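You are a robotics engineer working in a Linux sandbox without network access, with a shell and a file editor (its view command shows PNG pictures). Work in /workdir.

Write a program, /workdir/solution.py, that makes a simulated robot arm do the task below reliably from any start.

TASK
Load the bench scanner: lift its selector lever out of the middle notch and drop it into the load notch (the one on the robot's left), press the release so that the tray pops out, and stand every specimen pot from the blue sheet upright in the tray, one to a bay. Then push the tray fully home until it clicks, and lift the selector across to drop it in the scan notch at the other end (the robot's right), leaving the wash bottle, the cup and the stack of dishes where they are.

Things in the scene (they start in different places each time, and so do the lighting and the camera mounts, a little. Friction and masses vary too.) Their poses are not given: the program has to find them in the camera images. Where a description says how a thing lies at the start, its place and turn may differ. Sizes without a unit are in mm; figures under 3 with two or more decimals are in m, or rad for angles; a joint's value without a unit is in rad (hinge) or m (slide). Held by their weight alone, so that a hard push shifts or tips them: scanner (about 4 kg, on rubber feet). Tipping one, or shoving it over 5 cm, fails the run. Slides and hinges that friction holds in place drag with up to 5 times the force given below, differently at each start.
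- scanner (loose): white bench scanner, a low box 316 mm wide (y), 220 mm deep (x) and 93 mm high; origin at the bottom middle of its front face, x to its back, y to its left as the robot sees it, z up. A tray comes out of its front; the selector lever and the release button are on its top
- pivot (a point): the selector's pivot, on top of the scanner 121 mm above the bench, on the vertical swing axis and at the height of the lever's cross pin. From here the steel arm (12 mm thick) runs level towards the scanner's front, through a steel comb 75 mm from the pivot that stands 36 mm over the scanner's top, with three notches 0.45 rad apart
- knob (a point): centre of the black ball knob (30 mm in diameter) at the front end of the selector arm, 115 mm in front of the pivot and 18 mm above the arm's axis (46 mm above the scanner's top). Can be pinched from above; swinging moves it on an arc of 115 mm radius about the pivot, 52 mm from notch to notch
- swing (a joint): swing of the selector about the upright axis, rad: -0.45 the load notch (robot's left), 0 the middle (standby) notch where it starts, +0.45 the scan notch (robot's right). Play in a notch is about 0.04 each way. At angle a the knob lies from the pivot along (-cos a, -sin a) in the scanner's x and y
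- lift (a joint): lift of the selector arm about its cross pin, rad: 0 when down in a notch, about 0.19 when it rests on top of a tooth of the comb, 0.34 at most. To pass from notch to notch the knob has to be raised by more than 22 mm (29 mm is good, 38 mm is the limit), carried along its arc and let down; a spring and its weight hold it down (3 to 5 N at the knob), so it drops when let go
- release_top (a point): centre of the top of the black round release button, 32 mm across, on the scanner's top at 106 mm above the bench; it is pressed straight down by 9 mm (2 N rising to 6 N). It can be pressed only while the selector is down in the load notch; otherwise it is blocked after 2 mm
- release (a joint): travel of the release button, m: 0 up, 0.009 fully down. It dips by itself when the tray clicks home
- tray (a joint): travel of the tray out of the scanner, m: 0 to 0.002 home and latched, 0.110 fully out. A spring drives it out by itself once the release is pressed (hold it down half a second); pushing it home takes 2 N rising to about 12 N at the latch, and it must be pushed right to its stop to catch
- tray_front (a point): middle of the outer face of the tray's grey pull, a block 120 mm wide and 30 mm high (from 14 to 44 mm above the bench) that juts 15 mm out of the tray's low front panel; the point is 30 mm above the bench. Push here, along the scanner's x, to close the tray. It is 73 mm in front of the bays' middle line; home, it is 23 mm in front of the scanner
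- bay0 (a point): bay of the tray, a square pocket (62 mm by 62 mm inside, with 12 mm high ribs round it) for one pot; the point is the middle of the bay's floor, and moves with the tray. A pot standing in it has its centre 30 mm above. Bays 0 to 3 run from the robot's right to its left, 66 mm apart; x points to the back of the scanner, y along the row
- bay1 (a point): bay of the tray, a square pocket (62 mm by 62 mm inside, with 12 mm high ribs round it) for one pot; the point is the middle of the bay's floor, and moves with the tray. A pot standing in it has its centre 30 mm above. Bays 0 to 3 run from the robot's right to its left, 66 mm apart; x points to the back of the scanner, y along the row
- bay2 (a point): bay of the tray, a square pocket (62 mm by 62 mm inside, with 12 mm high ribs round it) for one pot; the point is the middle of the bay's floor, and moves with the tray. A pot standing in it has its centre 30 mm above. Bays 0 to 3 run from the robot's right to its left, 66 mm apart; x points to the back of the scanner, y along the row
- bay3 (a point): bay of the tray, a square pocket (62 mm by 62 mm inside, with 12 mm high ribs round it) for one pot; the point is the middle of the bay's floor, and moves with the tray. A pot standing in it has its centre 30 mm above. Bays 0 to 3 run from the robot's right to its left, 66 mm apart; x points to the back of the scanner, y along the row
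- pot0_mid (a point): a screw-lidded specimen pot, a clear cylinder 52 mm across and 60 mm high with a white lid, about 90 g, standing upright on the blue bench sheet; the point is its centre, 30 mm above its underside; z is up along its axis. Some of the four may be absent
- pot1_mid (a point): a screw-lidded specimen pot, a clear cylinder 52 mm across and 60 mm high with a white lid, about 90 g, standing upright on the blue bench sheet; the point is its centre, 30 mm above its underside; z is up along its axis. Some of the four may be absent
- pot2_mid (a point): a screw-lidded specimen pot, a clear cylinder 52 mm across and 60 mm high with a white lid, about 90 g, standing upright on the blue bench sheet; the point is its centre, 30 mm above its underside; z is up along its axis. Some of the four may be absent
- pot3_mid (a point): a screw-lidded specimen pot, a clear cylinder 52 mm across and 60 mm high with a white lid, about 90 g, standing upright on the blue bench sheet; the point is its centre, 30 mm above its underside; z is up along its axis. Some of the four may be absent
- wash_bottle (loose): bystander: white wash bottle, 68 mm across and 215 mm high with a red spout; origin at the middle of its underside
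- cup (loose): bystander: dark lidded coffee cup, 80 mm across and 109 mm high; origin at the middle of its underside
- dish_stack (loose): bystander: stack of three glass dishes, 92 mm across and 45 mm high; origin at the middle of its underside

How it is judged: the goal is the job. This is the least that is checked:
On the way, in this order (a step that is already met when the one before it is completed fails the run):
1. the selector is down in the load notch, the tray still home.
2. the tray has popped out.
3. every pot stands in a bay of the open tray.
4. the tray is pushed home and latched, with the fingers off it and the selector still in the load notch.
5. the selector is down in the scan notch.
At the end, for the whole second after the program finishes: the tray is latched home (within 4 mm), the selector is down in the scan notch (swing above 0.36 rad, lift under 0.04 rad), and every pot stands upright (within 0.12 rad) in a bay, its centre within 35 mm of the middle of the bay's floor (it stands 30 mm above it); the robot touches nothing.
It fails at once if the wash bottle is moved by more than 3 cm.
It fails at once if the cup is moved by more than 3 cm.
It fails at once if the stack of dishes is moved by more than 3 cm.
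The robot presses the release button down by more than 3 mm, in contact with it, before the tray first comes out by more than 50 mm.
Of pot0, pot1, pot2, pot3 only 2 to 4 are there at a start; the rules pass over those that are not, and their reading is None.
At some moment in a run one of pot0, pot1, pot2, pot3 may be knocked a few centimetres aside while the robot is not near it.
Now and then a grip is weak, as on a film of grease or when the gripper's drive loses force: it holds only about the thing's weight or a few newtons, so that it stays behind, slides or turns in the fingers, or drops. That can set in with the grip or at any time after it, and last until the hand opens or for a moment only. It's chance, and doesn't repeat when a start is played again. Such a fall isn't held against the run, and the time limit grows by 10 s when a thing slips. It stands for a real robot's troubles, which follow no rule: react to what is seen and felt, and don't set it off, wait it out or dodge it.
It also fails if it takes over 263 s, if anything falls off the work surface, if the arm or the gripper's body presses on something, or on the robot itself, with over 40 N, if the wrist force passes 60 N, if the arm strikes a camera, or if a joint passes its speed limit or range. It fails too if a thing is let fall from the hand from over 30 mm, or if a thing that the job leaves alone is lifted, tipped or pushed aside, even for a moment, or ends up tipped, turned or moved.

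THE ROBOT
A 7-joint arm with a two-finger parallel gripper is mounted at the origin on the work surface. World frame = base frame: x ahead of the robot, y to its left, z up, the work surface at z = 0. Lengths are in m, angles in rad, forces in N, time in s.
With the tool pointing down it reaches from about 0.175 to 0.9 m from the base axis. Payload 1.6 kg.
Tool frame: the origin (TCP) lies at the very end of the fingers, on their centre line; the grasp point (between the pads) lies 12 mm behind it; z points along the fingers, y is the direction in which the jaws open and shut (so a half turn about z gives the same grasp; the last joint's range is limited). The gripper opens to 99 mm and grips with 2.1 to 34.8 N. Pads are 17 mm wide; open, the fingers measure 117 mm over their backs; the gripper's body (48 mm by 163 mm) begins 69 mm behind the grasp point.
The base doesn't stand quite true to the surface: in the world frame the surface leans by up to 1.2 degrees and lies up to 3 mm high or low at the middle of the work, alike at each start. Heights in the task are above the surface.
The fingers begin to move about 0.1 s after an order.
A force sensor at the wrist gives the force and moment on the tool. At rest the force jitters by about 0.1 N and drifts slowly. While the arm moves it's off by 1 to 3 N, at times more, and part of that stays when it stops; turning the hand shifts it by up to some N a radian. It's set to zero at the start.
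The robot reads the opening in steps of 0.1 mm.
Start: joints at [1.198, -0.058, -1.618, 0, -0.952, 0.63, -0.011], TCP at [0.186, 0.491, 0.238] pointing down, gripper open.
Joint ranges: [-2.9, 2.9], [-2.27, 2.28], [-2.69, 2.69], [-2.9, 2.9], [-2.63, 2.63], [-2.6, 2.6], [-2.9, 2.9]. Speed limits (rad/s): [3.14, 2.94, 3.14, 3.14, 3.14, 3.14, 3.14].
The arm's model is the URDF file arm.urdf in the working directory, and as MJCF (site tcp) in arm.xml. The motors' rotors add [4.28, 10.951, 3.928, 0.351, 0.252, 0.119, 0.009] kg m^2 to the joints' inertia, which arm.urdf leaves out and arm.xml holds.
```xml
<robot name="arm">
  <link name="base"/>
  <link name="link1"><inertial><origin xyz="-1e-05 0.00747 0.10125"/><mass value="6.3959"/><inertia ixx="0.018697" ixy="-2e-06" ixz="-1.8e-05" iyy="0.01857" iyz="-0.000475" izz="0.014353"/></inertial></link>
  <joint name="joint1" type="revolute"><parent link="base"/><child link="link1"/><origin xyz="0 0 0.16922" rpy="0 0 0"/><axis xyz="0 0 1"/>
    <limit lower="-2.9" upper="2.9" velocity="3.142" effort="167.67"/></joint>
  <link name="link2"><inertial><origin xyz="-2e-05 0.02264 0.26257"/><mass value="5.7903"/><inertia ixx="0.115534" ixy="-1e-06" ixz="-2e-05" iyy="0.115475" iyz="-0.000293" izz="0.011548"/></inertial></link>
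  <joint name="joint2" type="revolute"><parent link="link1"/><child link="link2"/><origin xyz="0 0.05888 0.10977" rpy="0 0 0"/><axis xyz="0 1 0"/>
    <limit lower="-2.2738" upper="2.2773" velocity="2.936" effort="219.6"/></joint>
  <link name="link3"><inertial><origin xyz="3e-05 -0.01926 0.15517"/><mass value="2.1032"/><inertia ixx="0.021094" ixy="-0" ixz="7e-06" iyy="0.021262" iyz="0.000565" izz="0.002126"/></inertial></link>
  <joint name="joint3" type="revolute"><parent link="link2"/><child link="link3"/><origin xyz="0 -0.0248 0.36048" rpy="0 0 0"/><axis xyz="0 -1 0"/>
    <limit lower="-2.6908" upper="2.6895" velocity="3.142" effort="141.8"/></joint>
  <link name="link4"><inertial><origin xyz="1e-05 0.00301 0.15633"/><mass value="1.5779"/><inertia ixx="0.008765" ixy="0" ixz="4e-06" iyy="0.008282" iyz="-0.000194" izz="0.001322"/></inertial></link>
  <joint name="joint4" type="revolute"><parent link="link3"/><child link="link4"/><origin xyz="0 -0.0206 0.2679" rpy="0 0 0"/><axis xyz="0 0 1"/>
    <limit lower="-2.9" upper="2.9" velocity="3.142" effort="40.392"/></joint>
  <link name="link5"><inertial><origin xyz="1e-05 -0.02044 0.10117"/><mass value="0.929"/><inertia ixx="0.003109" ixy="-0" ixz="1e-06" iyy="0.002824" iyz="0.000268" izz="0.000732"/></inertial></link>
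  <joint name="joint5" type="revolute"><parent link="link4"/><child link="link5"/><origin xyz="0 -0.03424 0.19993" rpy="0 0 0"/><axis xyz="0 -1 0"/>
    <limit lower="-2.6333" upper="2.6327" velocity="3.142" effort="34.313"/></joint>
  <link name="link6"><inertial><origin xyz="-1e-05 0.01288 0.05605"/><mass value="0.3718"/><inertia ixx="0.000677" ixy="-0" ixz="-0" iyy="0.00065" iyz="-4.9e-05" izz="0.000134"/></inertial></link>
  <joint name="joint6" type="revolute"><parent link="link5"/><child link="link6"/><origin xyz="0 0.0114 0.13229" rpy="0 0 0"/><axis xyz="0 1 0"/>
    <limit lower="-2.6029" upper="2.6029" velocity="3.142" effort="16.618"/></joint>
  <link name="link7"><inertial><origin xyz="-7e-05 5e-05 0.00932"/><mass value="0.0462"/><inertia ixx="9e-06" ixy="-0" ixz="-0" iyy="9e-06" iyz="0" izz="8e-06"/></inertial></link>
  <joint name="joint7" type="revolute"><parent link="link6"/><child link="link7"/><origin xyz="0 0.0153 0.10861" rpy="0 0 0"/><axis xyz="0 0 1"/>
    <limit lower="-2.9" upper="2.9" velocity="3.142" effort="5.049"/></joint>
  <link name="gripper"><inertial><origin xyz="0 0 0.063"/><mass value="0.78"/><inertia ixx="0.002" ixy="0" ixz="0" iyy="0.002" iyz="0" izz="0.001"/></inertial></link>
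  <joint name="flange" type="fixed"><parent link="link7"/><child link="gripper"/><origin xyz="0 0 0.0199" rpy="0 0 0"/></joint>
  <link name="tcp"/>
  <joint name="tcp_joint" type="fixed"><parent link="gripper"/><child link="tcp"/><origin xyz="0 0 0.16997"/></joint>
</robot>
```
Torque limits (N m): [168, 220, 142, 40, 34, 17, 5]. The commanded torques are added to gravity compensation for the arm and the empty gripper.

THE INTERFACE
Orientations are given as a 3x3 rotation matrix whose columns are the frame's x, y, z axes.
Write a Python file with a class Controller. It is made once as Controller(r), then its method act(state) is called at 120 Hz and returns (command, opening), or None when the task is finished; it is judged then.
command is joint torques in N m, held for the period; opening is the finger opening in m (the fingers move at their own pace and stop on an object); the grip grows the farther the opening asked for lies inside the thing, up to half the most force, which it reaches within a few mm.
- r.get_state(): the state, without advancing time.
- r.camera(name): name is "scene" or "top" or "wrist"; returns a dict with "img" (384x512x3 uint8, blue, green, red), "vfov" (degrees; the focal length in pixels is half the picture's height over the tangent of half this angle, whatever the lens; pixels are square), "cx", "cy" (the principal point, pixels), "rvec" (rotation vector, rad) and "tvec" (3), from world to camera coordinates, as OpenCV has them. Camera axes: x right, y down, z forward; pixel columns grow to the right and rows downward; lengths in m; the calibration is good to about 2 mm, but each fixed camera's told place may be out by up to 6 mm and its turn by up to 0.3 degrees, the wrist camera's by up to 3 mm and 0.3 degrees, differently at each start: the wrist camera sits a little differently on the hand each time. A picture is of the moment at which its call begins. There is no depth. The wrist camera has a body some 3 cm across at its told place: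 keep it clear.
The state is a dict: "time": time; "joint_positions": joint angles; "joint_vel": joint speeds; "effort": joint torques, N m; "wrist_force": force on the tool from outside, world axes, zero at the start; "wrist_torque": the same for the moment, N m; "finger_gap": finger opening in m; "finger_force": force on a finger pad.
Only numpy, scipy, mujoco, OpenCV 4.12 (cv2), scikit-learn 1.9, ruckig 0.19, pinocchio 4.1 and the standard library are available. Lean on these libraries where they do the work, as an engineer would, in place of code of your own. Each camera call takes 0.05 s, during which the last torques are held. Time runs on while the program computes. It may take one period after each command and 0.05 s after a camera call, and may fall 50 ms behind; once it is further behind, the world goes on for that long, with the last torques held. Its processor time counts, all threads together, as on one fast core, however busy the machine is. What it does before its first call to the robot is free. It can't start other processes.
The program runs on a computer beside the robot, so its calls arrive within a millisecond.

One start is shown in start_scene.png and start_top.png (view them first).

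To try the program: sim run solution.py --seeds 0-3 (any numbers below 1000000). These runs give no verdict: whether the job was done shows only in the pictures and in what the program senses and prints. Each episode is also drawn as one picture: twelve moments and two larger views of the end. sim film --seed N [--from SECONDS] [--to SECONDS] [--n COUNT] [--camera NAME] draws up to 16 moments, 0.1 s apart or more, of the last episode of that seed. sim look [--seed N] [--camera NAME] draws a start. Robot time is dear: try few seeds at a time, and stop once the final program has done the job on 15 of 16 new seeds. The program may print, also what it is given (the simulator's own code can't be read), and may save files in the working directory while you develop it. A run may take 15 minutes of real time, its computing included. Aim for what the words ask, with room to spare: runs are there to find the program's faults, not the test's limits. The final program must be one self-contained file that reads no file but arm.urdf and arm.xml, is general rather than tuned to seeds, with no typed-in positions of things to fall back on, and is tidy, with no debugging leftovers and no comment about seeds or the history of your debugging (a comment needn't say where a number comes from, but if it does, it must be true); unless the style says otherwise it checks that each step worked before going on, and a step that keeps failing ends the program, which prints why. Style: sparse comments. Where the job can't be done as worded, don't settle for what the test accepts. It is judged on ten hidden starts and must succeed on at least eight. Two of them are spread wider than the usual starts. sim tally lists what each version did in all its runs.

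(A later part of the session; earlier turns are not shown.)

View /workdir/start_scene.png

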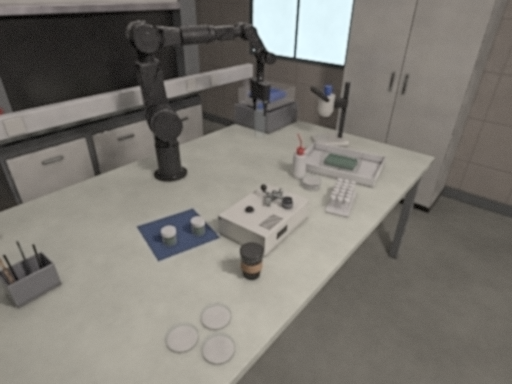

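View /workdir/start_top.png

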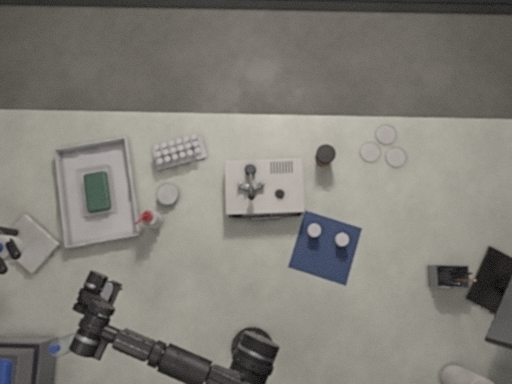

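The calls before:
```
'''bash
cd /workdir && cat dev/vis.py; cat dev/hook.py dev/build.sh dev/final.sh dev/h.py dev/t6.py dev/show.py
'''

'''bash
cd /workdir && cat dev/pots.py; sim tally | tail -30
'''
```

```text

def unit(v):
    return v / (np.linalg.norm(v, axis=-1, keepdims=True) + 1e-12)


def rotation(vector):
    return cv2.Rodrigues(np.asarray(vector, float))[0]


class Frame:
    def __init__(self, origin, R):
        self.origin, self.R = np.asarray(origin, float), R

    def world(self, local):
        return np.asarray(local) @ self.R.T + self.origin

    def local(self, world):
        return (np.asarray(world) - self.origin) @ self.R

    def shifted(self, x):
        """Moved by x[:3] and turned by x[3:], both in its own axes."""
        return Frame(self.world(x[:3]), self.R @ rotation(x[3:]))

    @property
    def yaw(self):
        return np.arctan2(self.R[1, 0], self.R[0, 0])


class View:
    def __init__(self, shot, mount=None):
        """mount corrects the wrist camera's told pose; it is None for a fixed camera."""
        self.on_wrist = mount is not None
        self.colour = cv2.GaussianBlur(shot["img"].astype(np.float32), (0, 0), 0.8)
        self.grey = cv2.cvtColor(self.colour, cv2.COLOR_BGR2GRAY)
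        f = self.grey.shape[0] / 2 / np.tan(np.radians(shot["vfov"]) / 2)
        self.K = np.array([[f, 0, shot["cx"]], [0, f, shot["cy"]], [0, 0, 1]])
        R = rotation(shot["rvec"]).T
        self.told = Frame(-R @ np.asarray(shot["tvec"]), R)
        self.eye = self.told.shifted(mount) if self.on_wrist else self.told

    def project(self, points, eye=None):
        p = (eye or self.eye).local(points) @ self.K.T
        return p[..., :2] / p[..., 2:]

    def sample(self, pixels, image=None):
        pixels = pixels.astype(np.float32)
        return cv2.remap(self.grey if image is None else image, pixels[..., 0], pixels[..., 1],
                         cv2.INTER_LINEAR, borderMode=cv2.BORDER_REPLICATE)

    def inside(self, pixels, margin=3):
        return np.all((pixels > margin) & (pixels < np.array(self.grey.shape[::-1]) - margin), axis=-1)

    def unhidden(self, pixels):
        """Inside the picture and not behind the open gripper."""
        column, row = pixels[..., 0], pixels[..., 1]
        return self.inside(pixels) & ((row < 235) | (abs(column - 266) < 85) & (row < 340) | (not self.on_wrist))

    def ray(self, pixel):
        return unit(self.eye.R @ np.linalg.solve(self.K, [*pixel, 1]))

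    def plan(self, frame, corner, size, step, image=None):
        """Picture of a plane of the frame: columns run along x and rows along y, starting at corner."""
        axes = np.c_[frame.R[:, :2] * step, frame.world(corner) - self.eye.origin]
        return cv2.warpPerspective(self.grey if image is None else image, self.K @ self.eye.R.T @ axes,
                                   (round(size[0] / step), round(size[1] / step)),
                                   flags=cv2.INTER_LINEAR | cv2.WARP_INVERSE_MAP, borderMode=cv2.BORDER_REPLICATE)

    def edges(self, points, tangents, reach, signed=True):
        """The strongest edge that runs along each tangent, within reach pixels of its point; the normal is zero if none.
        A signed edge is dark on the left of the tangent, seen from above; the others may be of colour alone."""
        pixels = self.project(points)
        along = unit(self.project(points + 1e-4 * tangents) - pixels)
        normals = along[:, ::-1] * [-1, 1]
        offsets = np.arange(-reach - 1, reach + 1.1, 0.5)
        profile = self.sample(pixels[:, None] + offsets[:, None] * normals[:, None], self.colour)
        light = profile ** 2  # the lens blurs light, not grey values
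        change = (light[:, 2:] - light[:, :-2]) / (2 * profile.max(1, keepdims=True) + 1) @ OPPONENT
        slope = np.where(np.reshape(signed, (-1, 1)), change[..., 0], np.linalg.norm(change, axis=-1))
        best = slope[:, 1:-1].argmax(1) + 1
        a, b, c = (slope[np.arange(len(best)), best + k] for k in (-1, 0, 1))
        found = pixels + normals * (offsets[best + 1] + 0.25 * (a - c) / np.minimum(a - 2 * b + c, -1e-3))[:, None]
        around = self.sample(found[:, None] + np.stack([normals, -normals, along, -along], axis=1), self.colour)
        across, lengthwise = np.linalg.norm((around[:, ::2] - around[:, 1::2]) @ OPPONENT, axis=-1).T
        good = (b > 1.8) & (b >= a) & (b >= c) & (lengthwise < 0.4 * across + 1) & self.inside(pixels)
        return found, normals * good[:, None]


def ring(centre, radius, axis=(0, 0, 1), count=40):
    """Points and tangents, anticlockwise about the axis."""
    axis = unit(np.asarray(axis, float))
    u = unit(np.cross(axis, [0.01, 0.02, 1] if abs(axis[2]) < 0.7 else [1, 0, 0]))
    v = np.cross(axis, u)
    a = np.linspace(0, 2 * np.pi, count, endpoint=False)[:, None]
    return centre + radius * (np.cos(a) * u + np.sin(a) * v), np.cos(a) * v - np.sin(a) * u


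def outline(x0, x1, y0, y1, z, spacing):
    """Points and tangents, anticlockwise round a level rectangle."""
    corners = np.array([[x0, y0, z], [x1, y0, z], [x1, y1, z], [x0, y1, z]])
    points, tangents = [], []
    for a, b in zip(corners, np.roll(corners, -1, 0)):
        count = int(np.ceil(np.linalg.norm(b - a) / spacing))
        points += [a + (b - a) * (i + 0.5) / count for i in range(count)]
        tangents += [unit(b - a)] * count
    return np.array(points), np.array(tangents)


def fit_edges(views, model, x, spread, reaches, signed=True, calibrate=False):
    """Fit x so that model(x, view) lies on edges; spread is how far x is expected to change.
    Points with a zero tangent are left out. With calibrate, x[-6:] corrects the camera mount.
    Takes one reweighted Gauss-Newton step per control period. Returns x and the share of points that match."""
    x0, spread = np.array(x, float), np.array(spread, float)
    change = np.zeros(len(x0))

    def misses(change):
        x = x0 + change * spread
        return np.concatenate([
            ((view.project(model(x, view)[0], view.told.shifted(x[-6:]) if calibrate else None) - found) * normals).sum(1)
            for view, (found, normals) in zip(views, matches)])

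    for reach in reaches:
        matches = [view.edges(*model(x0 + change * spread, view), reach, signed) for view in views]
        for _ in range(4):
            r = misses(change)
            J = np.array([misses(change + 1e-3 * e) - r for e in np.eye(len(x0))]).T / 1e-3
            weighted = J.T / (1 + (r / (0.3 + 0.1 * reach)) ** 2)
            change -= np.linalg.solve(weighted @ J + np.eye(len(x0)), weighted @ r + change)
            yield
        if calibrate:
            for view in views:
                view.eye = view.told.shifted((x0 + change * spread)[-6:])
    x = x0 + change * spread
    seen = np.concatenate([normals.any(1) for _, normals in matches])
    return x, np.sum(seen & (abs(misses(change)) < 1)) / sum(model(x, view)[1].any(1).sum() for view in views)


# The scanner's shape, in its own frame.
DEPTH, HALF_WIDTH, TOP = 0.220, 0.158, 0.093
PIVOT = np.array([0.175, 0.0535, 0.121])
BUTTON = np.array([0.075, -0.060, 0.106])
BEZEL_RADIUS, KNOB_RADIUS = 0.021, 0.015
VENTS = [(0.160, 0.210, y - 0.002, y + 0.002) for y in -0.030 - 0.012 * np.arange(8)]
MARKS, MARK_TANGENTS = map(np.vstack, zip(
    outline(0, DEPTH, -HALF_WIDTH, HALF_WIDTH, TOP, 0.007),
    ring([*BUTTON[:2], TOP + 0.002], BEZEL_RADIUS),
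    *[outline(*vent, TOP, 0.017) for vent in VENTS]))
DARK_MARKS = (abs(MARKS[:, :2] - [DEPTH / 2, 0]) < [DEPTH / 2 - 0.001, HALF_WIDTH - 0.001]).all(1)
SCANNER_BOX = (0, DEPTH, -HALF_WIDTH, HALF_WIDTH, 0, TOP)
LOAD, SCAN = -0.45, 0.45
NOTCHES = np.array([LOAD, 0, SCAN])
RAISED = 0.265  # the lift that raises the knob 29 mm
PULL_FACE, PULL_TOP, FULL_TRAVEL = -0.023, 0.044, 0.110
BAY_X, BAYS = PULL_FACE + 0.073, 0.066 * (np.arange(4) - 1.5)
BAY_FLOOR, RIB_TOP, PANEL_TOP = 0.012, 0.024, 0.032
TRAY_BOX = (-FULL_TRAVEL, 0, -0.143, 0.143, 0, RIB_TOP)
ROW_YAW = -np.pi / 2  # jaws across the row of bays

POT_RADIUS, LID_RADIUS, POT_HEIGHT = 0.026, 0.0255, 0.060
LID, CONTENTS = (LID_RADIUS, 0.015, 0.030), (0.0235, -0.029, -0.002)  # radius, bottom and top about the pot's centre
UNIT_RING = ring(np.zeros(3), 1, count=24)
GRASP = 0.034  # fingertips above a pot's base
LEFT_LIMIT = HALF_WIDTH  # nothing to the left of the scanner is taken for a pot
SLANT, STEEPEST_TILT = 1.1, 1.27  # a hand tilted straight towards the base would cross a wrist singularity
SLIDE_LIMIT = 0.0065
CUP_RADIUS, CUP_HEIGHT = 0.040, 0.109


def knob_at(swing, lift):
    reach = 0.115 * np.cos(lift) - 0.018 * np.sin(lift)
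    return PIVOT + [-reach * np.cos(swing), -reach * np.sin(swing), 0.115 * np.sin(lift) + 0.018 * np.cos(lift)]


def scanner_template(eye, step):
    """The scanner's top as seen from eye, drawn in the plane of that top."""
    fine = step / 4
    image = np.ones((4 * round(2 * HALF_WIDTH / step), 4 * round(DEPTH / step)), np.float32)

    def pixel(p):
        p = eye + (np.asarray(p) - eye) * (TOP - eye[2]) / (p[2] - eye[2])
        return round(p[0] / fine + 1.5), round((p[1] + HALF_WIDTH) / fine + 1.5)

    for x0, x1, y0, y1 in VENTS:
        cv2.rectangle(image, pixel([x0, y0, TOP]), pixel([x1, y1, TOP]), 0.3, -1)
    comb = [pixel(PIVOT - [0.075 * np.cos(a), 0.075 * np.sin(a), 0]) for a in np.linspace(-0.65, 0.65, 9)]
    cv2.polylines(image, [np.array(comb)], False, 0.65, round(0.018 / fine))
    cv2.line(image, pixel(PIVOT), pixel(knob_at(0, 0)), 0.65, round(0.012 / fine))
    for centre, radius in ((PIVOT, 0.024), (BUTTON, BEZEL_RADIUS), (knob_at(0, 0), KNOB_RADIUS)):
        cv2.circle(image, pixel(centre), round(radius / fine), 0.25, -1)
    return cv2.GaussianBlur(cv2.resize(image, None, fx=0.25, fy=0.25, interpolation=cv2.INTER_AREA), (0, 0), 1)


def search_scanner(view, centre, span, yaws, step):
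    best = (-1, None)
    for yaw in yaws:
        frame = Frame(centre, rotation(yaw * UP))
        plan = view.plan(frame, [-span, -span - HALF_WIDTH, TOP], [2 * span + DEPTH, 2 * (span + HALF_WIDTH)], step)
        match = cv2.matchTemplate(plan, scanner_template(frame.local(view.eye.origin), step), cv2.TM_CCOEFF_NORMED)
        _, score, _, cell = cv2.minMaxLoc(match)
        if score > best[0]:
            best = (score, Frame(frame.world([*(np.array(cell) * step - span), 0]), frame.R))
        yield
    return best


def fit_scanner(views, frame, calibrate):
    """Refine the scanner's frame. Without calibrate it may only have slid on the bench."""
    def model(x, view):
        moved = frame.shifted(x[:6])
        return moved.world(MARKS), MARK_TANGENTS @ moved.R.T

    if calibrate:
        spread = [0.01] * 3 + [0.02] * 3 + [0.003, 0.003, 0.0002] + [0.005] * 3
    else:
        spread = [0.005, 0.005, 1e-5, 1e-5, 1e-5, 0.02]
    x, share = yield from fit_edges(views, model, np.zeros(len(spread)), spread, [5, 4, 3, 2], DARK_MARKS, calibrate)
    return frame.shifted(x[:6]), x[6:], share


def find_lever(view, scanner):
    """The selector's swing and lift, or None."""
    def model(x, view):
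        centre = scanner.world(knob_at(*x[:2]) + [x[2], 0, 0])
        return ring(centre, KNOB_RADIUS - 0.0004, view.eye.origin - centre)

    def contrast(x):
        points = model(x, view)[0]
        centre = points.mean(0)
        inner, outer = view.sample(view.project(centre + (points - centre) * [[[0.8]], [[1.2]]]))
        return np.mean(np.log((outer + 10) / (inner + 10)))

    guesses = []
    for lift in (0, 0.1, 0.19):
        guesses += [(contrast((swing, lift, 0)), swing, lift, 0) for swing in np.arange(-0.52, 0.53, 0.026)]
        yield
    x, share = yield from fit_edges([view], model, max(guesses)[1:], [0.05, 0.1, 0.001], [5, 3, 2])
    return x[:2] if share > 0.5 else None


def find_travel(view, scanner):
    """How far the tray is out; 0 if its ribs are not seen in front of the scanner."""
    profile = np.log(view.plan(scanner, [-0.07, -0.15, RIB_TOP], [0.035, 0.3], 0.001).mean(1) + 10)
    steps = abs(profile[3:] - profile[:-3])
    if np.median([steps[row - 7:row + 5].max() for row in (14, 84, 150, 216, 286)]) < 0.045:
        return 0
    lines = [(PULL_FACE + 0.0015, PULL_TOP, 0, 0.055), (-0.0075, PANEL_TOP, 0.07, 0.135)]
    lines += [(BAY_X + x, RIB_TOP, 0, 0.125) for x in (-0.037, -0.031, 0.031, 0.037)]
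    points = np.array([[x, side * y, z] for x, z, y0, y1 in lines for side in (-1, 1) for y in np.linspace(y0, y1, 12)])
    travels = FULL_TRAVEL + 0.002 - 0.001 * np.arange(50)
    front, back = (view.sample(view.project(scanner.world(points - (travels[:, None, None] + d) * [1, 0, 0])))
                   for d in (0.0012, -0.0012))
    scores = (abs(front - back) / (abs(front - back) + 8)).mean(1)
    log('   tray scores', scores[:5].max() / scores.max(), travels[scores.argmax()], scores[:14].round(2))
    return FULL_TRAVEL if scores[:5].max() > 0.65 * scores.max() else travels[scores.argmax()]


def circle_scores(plan, radius):
    """For each pixel, how well the edges at that radius follow a circle: 1 for a whole one, about 0 for none."""
    gx, gy = (cv2.Sobel(plan, cv2.CV_32F, *d, scale=1 / 8) for d in ((1, 0), (0, 1)))
    xx, yy, xy = (cv2.transform(g, np.ones((1, 3)) / 3) for g in (gx * gx, gy * gy, gx * gy))
    norm = xx + yy + 1.5 ** 2
    y, x = np.mgrid[-int(radius) - 3:int(radius) + 4, -int(radius) - 3:int(radius) + 4]
    band = np.exp(-0.5 * (np.hypot(x, y) - radius) ** 2 / 0.7 ** 2)
    angle = 2 * np.arctan2(y, x)
    return (cv2.filter2D((xx - yy) / norm, -1, band * np.cos(angle))
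            + cv2.filter2D(2 * xy / norm, -1, band * np.sin(angle))) / band.sum()


def find_discs(view, bench, centre, span, height, radius, step, least):
    """Level discs near centre, best first, as (place on the bench, median colour)."""
    corner, size = np.r_[np.asarray(centre)[:2] - span, height], [2 * span] * 2
    scores = circle_scores(view.plan(bench, corner, size, step, view.colour), radius / step)
    discs = []
    while scores.max() > least:
        cell = cv2.minMaxLoc(scores)[3]
        place = corner + [cell[0] * step, cell[1] * step, 0]
        pixels = view.project(bench.world(ring(place, 0.6 * radius)[0]))
        if view.unhidden(pixels).all():
            discs.append((place, np.median(view.sample(pixels[None], view.colour)[0], axis=0)))
        cv2.circle(scores, cell, round(1.5 * radius / step), 0, -1)
    return discs



import pickle, os
np.set_printoptions(precision=4, suppress=True, linewidth=250, legacy='1.25')
_C = []
def _f(a):
    if isinstance(a,(float,np.floating)): return round(float(a),4)
    if isinstance(a,(list,tuple)): return [_f(x) for x in a]
    return a
def log(*a): print('%.1f' % _C[0].arm.time, *[_f(x) for x in a])
class _R:
    def __init__(s, r): s.r = r; s.pics = []
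    def get_state(s): return s.r.get_state()
    def camera(s, n):
        c = s.r.camera(n); d = dict(c); C = _C[0]; d.update(name=n, t=C.arm.time, pose=C.arm.pose.copy(), mount=C.mount, gap=C.arm.gap, S=(C.scanner.origin, C.scanner.R) if hasattr(C, 'scanner') else None)
        if abs(C.arm.gap-.0517)>.002 or not C.arm.qd.any(): s.pics.append(d)
        return c
_Base = Controller
class Controller(_Base):
    def __init__(s, r):
        _C[:] = [s]; s.L = []; super().__init__(_R(r))
    def act(s, st):
        try: out = super().act(st)
        except Exception:
            import traceback; print(traceback.format_exc()); out = None
        a = s.arm
        s.L.append(np.r_[a.time, a.pose, a.force, a.gap, st['finger_force'], a.opening, a.q - st['joint_positions']])
        if out is None or (a.time > 262 and len(s.L) % 120 == 0):
            name = 'dev/runs/%08x.pkl' % (int(s.robot.pics[0]['img'].astype(int).sum()))
            pickle.dump((s.robot.pics[:90], np.array(s.L)), open(name, 'wb')); print(name)
        return out
cd /workdir; cat dev/core.py dev/vis.py dev/pots.py dev/task.py > dev/lib.py; cat dev/lib.py dev/hook.py > dev/run.py
cd /workdir; sh dev/build.sh; grep -vE "(^|[ :])log\(|#dev" dev/lib.py | cat -s | python -c "
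import sys,re
s=sys.stdin.read(); s=re.sub(r'\n+(\n(?:def |class |# The scanner))',r'\n\n\1',s); open('solution.py','w').write(s)"
import sys;sys.path.insert(0,'dev')
import lib,time
from lib import *
from u import *
cv2.setNumThreads(1)
lib.log=print
def run(g):
    T=[]
    try:
        while True: t=time.process_time();next(g);T.append(time.process_time()-t)
    except StopIteration as e:
        if T: print('  yields',len(T),'mean ms',round(np.mean(T)*1e3,1),'max',round(max(T)*1e3,1))
        return e.value
def draw(V,pots,k=1.3,n=3):
    I=[]
    for v in V:
        i=cv2.resize(v.colour,None,fx=k,fy=k,interpolation=cv2.INTER_CUBIC)
        for p in pots:
            P,T=pot_outline(p,v)
            for u in v.project(P[T.any(1)]): cv2.circle(i,tuple(((u+.5)*k-.5).round().astype(int)),1,(0,0,255),-1)
        I.append(i)
    while len(I)%n: I.append(I[0]*0)
    cv2.imwrite('/tmp/m.png',np.vstack([np.hstack(I[j:j+n]) for j in range(0,len(I),n)]))
from h import *
import glob
def run(g):
    try:
        while True: next(g)
    except StopIteration as e: return e.value
for f in sorted(glob.glob('dev/runs/0*.pkl')):
    P,L=pickle.load(open(f,'rb'))
    V=[View(c,np.zeros(6)) for c in P[1:4]]; S=Frame(*P[3]['S'])
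    G,m,sh=run(fit_scanner(V,S,True)); print(f,G.origin,G.R[:,2],round(G.yaw,4),m,round(sh,2))
    for c in P[4:]:
        v=View(c,m); e=G.local(v.eye.origin)
        if e[0]>.12 and abs(e[1])<.1 and e[2]>.36:
            F,_,sh=run(fit_scanner([v],G,False)); print('   lever',run(find_lever(v,G)),G.local(F.origin),round(F.yaw-G.yaw,4),round(sh,2))
        if abs(e[0]+.013)<.004 and abs(e[1])<.02 and abs(e[2]-.36)<.005: print('   travel',find_travel(v,G))
import sys;sys.path.insert(0,'dev')
from u import *
P,L=pickle.load(open('dev/runs/%s.pkl'%sys.argv[1],'rb'))
a,b=float(sys.argv[2]),float(sys.argv[3])
I=[]
for c in P:
    if a<=c['t']<=b:
        i=c['img'].copy(); cv2.putText(i,'%.1f'%c['t'],(5,20),0,.6,(0,0,255),2); I.append(i)
I=I[::int(np.ceil(len(I)/16))]
while len(I)%4: I.append(I[0]*0)
cv2.imwrite('/tmp/m.png',np.vstack([np.hstack(I[i:i+4]) for i in range(0,len(I),4)]))
```

```text
def find_lids(view, bench, centre, span, height, step, least):
    discs = find_discs(view, bench, centre, span, height, LID_RADIUS, step, least)
    level = np.median(view.grey)
    return [place for place, colour in discs if colour.min() > max(0.6 * level, 0.75 * colour.max())]


def pot_outline(pot, view):
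    """Edges of the lid and of the green contents; hidden ones get a zero tangent. A pot's frame is at its centre."""
    eye = pot.local(view.eye.origin)
    out, round_about = UNIT_RING
    points, tangents = [], []
    for radius, low, high in (LID, CONTENTS):
        side = out @ eye > radius
        for z, face in ((low, eye[2] < low), (high, eye[2] > high)):
            points.append(radius * out + z * UP)
            tangents.append(round_about * ((side | face) if z > 0.01 else (side ^ face))[:, None])
        across = np.hypot(*eye[:2])
        angles = np.arctan2(eye[1], eye[0]) + np.repeat([-1, 1], 3) * np.arccos(min(radius / across, 1))
        points.append(np.c_[radius * np.cos(angles), radius * np.sin(angles), np.tile(np.linspace(low, high, 5)[1:4], 2)])
        tangents.append(np.tile(UP * (across > 0.4 * abs(eye[2])), (6, 1)))
    points, tangents = np.vstack(points), np.vstack(tangents)
    for z in LID[1:]:
        share = (z - points[:, 2:]) / (eye[2] - points[:, 2:])
        crossing = points + share * (eye - points)
        tangents[(points[:, 2] < 0.01) & (share[:, 0] > 0) & (np.hypot(*crossing.T[:2]) < LID_RADIUS + 0.002)] = 0
    return pot.world(points), tangents @ pot.R.T


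def nudged(pot, x):
    """The pot moved by x[:3] and tipped about the top of its lid by x[3:], in its own axes."""
    turn = np.r_[x[3:], 0]
    return pot.shifted(np.r_[x[:3] + LID[2] * (UP - rotation(turn)[:, 2]), turn])


def fit_pot(views, pot, spread, reaches):
    x, share = yield from fit_edges(views, lambda x, view: pot_outline(nudged(pot, x), view),
                                    np.zeros(5), spread, reaches, False)
    return nudged(pot, x), share


def showing(views, point):
    """The two or three views that show a pot at this point best."""
    ball = point + 0.032 * np.vstack([np.eye(3), -np.eye(3)])
    views = [view for view in views if view.unhidden(view.project(ball)).all()]
    return sorted(views, key=lambda view: np.linalg.norm(view.eye.origin - point))[:3]


def find_standing(view, views, bench, known):
    """Pots not yet known whose lids show in this view, fitted in the views that show them."""
    eye = bench.local(view.eye.origin)
    pots = []
    for lid in find_lids(view, bench, eye - [0.06, 0, 0], 0.26, POT_HEIGHT + BAY_FLOOR / 2, 0.002, 0.45):
        yield
        height = POT_HEIGHT + BAY_FLOOR * (distance_to(TRAY_BOX, lid) < 0.005)
        lid = eye + (lid - eye) * (height - eye[2]) / (lid[2] - eye[2])
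        pot = Frame(bench.world(lid - UP * POT_HEIGHT / 2), bench.R)
        if lid[1] < LEFT_LIMIT and is_new(pot.origin, known + pots) and (seen := showing(views, pot.origin)):
            pot, share = yield from fit_pot(seen, pot, [0.003] * 3 + [0.1] * 2, [4, 3, 2, 2])
            if share > .36: log('  standing', bench.local(pot.origin), pot.R[:, 2] @ bench.R, share, len(seen))
            if share > 0.52:
                pots.append(pot)
    return pots


def greenness(view, known):
    """How much greener than the rest of the picture each contents-sized patch is, leaving out the known pots."""
    blue, green, red = cv2.split(view.colour)
    excess = (green - np.maximum(red, (blue + red) / 2)) / (green + 20)
    excess = (excess - np.median(excess[blue < 1.2 * red][::7])).clip(0, 0.15) * (blue < 1.05 * green)
    ends = np.vstack([(POT_RADIUS + 0.002) * UNIT_RING[0] + z * UP for z in (-0.032, 0.032)])
    for pot in known:
        cv2.fillConvexPoly(excess, cv2.convexHull(view.project(pot.world(ends)).round().astype(np.int32)), 0)
    return cv2.GaussianBlur(excess, (0, 0), 8)


def fit_fallen(views, contents, tilts):
    """The pose of a pot whose contents are near this point, from many guesses at its axis."""
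    def lid_contrast(pot):
        ratios = []
        for view in views:
            facing = POT_RADIUS * unit(pot.local(view.eye.origin) * [1, 1, 0])
            lid, glass = view.sample(view.project(pot.world(facing + np.outer([0.023, 0.007], UP)))[None])[0]
            ratios.append(np.clip(np.log((lid + 1) / (glass + 1)), -0.2, 0.2))
        return np.mean(ratios)

    guesses = []
    for tilt in tilts:
        for azimuth in np.arange(0, 2 * np.pi, np.pi / 12):
            R = Rotation.from_euler("ZY", [azimuth, tilt]).as_matrix()
            pot = Frame(contents - R[:, 2] * (CONTENTS[1] + CONTENTS[2]) / 2, R)
            outlines = [pot_outline(pot, view) for view in views]
            share = np.mean([view.edges(*edges, 3, False)[1].any(1).sum() / edges[1].any(1).sum()
                             for view, edges in zip(views, outlines)])
            guesses.append((share + lid_contrast(pot), pot))
            if len(guesses) % 2 == 0:
                yield
    fits = []
    for _, pot in sorted(guesses, key=lambda guess: -guess[0])[:16]:
        fits.append((yield from fit_pot(views, pot, [0.005] * 3 + [0.2] * 2, [7, 5, 3, 2])))
    return max(fits, key=lambda fit: fit[1] + 0.5 * lid_contrast(fit[0]))


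def find_fallen(views, bench, known, missing):
    """Leaning or lying pots, tried at the greenest patches."""
    patches = []
    for view in views:
        green = greenness(view, known)
        for row, column in np.argwhere((green >= cv2.dilate(green, np.ones((31, 31)))) & (green > 0.045)):
            patches.append((green[row, column], view, (column, row)))
        yield
    pots, tried = [], []
    for strength, view, pixel in sorted(patches, key=lambda patch: -patch[0]):
        ray = view.ray(pixel)
        eye = bench.local(view.eye.origin)
        in_tray = distance_to(TRAY_BOX, bench.local(view.eye.origin + ray * (0.03 - eye[2]) / ray[2])) < 0.02
        contents = view.eye.origin + ray * (POT_RADIUS + 0.015 * in_tray - eye[2]) / ray[2]
        seen = showing(views, contents)
        on_scanner = distance_to(SCANNER_BOX, bench.local(view.eye.origin + ray * (TOP - eye[2]) / ray[2])) <= 0
        if (view not in seen or on_scanner or bench.local(contents)[1] > LEFT_LIMIT
                or not is_new(contents, known + pots + tried)):
            continue
        pot, share = yield from fit_fallen(seen, contents, (0.3, 0.6, 0.95, 1.3, 1.57) if in_tray else (0.3, 1.57))
        log('  fallen', strength, bench.local(contents), bench.local(pot.origin), pot.R[:, 2] @ bench.R, share, len(seen))
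        tried.append(Frame(contents, bench.R))
        if share > (0.2 if strength > 0.08 else 0.4) and is_new(pot.origin, known + pots):
            pots.append(pot)
        if len(pots) == missing or len(tried) == missing + 2:
            break
    return pots


def is_new(point, pots):
    return all(np.linalg.norm(point - pot.origin) > 0.036 for pot in pots)


class SlideGauge:
    """Reads how far a held pot has slid down between the fingers, from where its lid lies in a wrist picture."""

    def __init__(self, view, pot):
        towards = unit((view.eye.origin - pot.origin) * [1, 1, 0])
        out = ring(np.zeros(3), 1, count=48)[0]
        rims = [(out[abs(out @ towards) > 0.45], LID[2]), (out[out @ towards > 0.7], LID[1])]
        lid = np.vstack([LID_RADIUS * side + z * UP for side, z in rims])
        out = np.vstack([side for side, _ in rims])
        self.slides, shifts = np.mgrid[-0.004:0.0241:0.001, -0.004:0.0041:0.0005].reshape(2, -1)
        points = pot.origin + lid - self.slides[:, None, None] * UP + shifts[:, None, None] * towards
        self.inner, self.outer = view.project(points - 0.0007 * out), view.project(points + 0.0007 * out)
        self.zero = 0
        self.zero = self.read(view)

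    def read(self, view):
        steps = abs(view.sample(self.inner) - view.sample(self.outer))
        return self.slides[(steps / (steps + 8)).mean(1).argmax()] - self.zero


versions 1-5: 8 runs
version 6, dev/run.py: 4 runs, on seeds 3-6; peak wrist force 26 N, highest fall 12 mm, largest shift of a thing to be left alone 0 mm
version 7, dev/run_s.py: 1 runs, on seeds 5; peak wrist force 16 N, highest fall 0 mm, largest shift of a thing to be left alone 0 mm
version 8, dev/run_s.py: 1 runs, on seeds 1; peak wrist force 16 N, highest fall 0 mm, largest shift of a thing to be left alone 0 mm
version 9, dev/run_s.py: 1 runs, on seeds 1; peak wrist force 16 N, highest fall 0 mm, largest shift of a thing to be left alone 0 mm
version 10, dev/run_s.py: 1 runs, on seeds 4; peak wrist force 17 N, highest fall 1 mm, largest shift of a thing to be left alone 0 mm
version 11, dev/run_s.py: 1 runs, on seeds 2; peak wrist force 19 N, highest fall 38 mm, largest shift of a thing to be left alone 0 mm
version 12, dev/run_s.py: 1 runs, on seeds 4; peak wrist force 17 N, highest fall 1 mm, largest shift of a thing to be left alone 0 mm
version 13, dev/run_s.py: 1 runs, on seeds 2; peak wrist force 20 N, highest fall 39 mm, largest shift of a thing to be left alone 0 mm
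version 14, solution.py: 4 runs, on seeds 100-103; peak wrist force 26 N, highest fall 0 mm, largest shift of a thing to be left alone 0 mm
version 15, dev/run.py: 1 runs, on seeds 102; peak wrist force 15 N, highest fall 0 mm, largest shift of a thing to be left alone 0 mm
version 16, dev/run.py: 3 runs, on seeds 208-209,225; peak wrist force 26 N, highest fall 0 mm, largest shift of a thing to be left alone 0 mm
version 17, solution.py as it stands: 8 runs, on seeds 300-307; peak wrist force 61 N, highest fall 0 mm, largest shift of a thing to be left alone 0 mm
```

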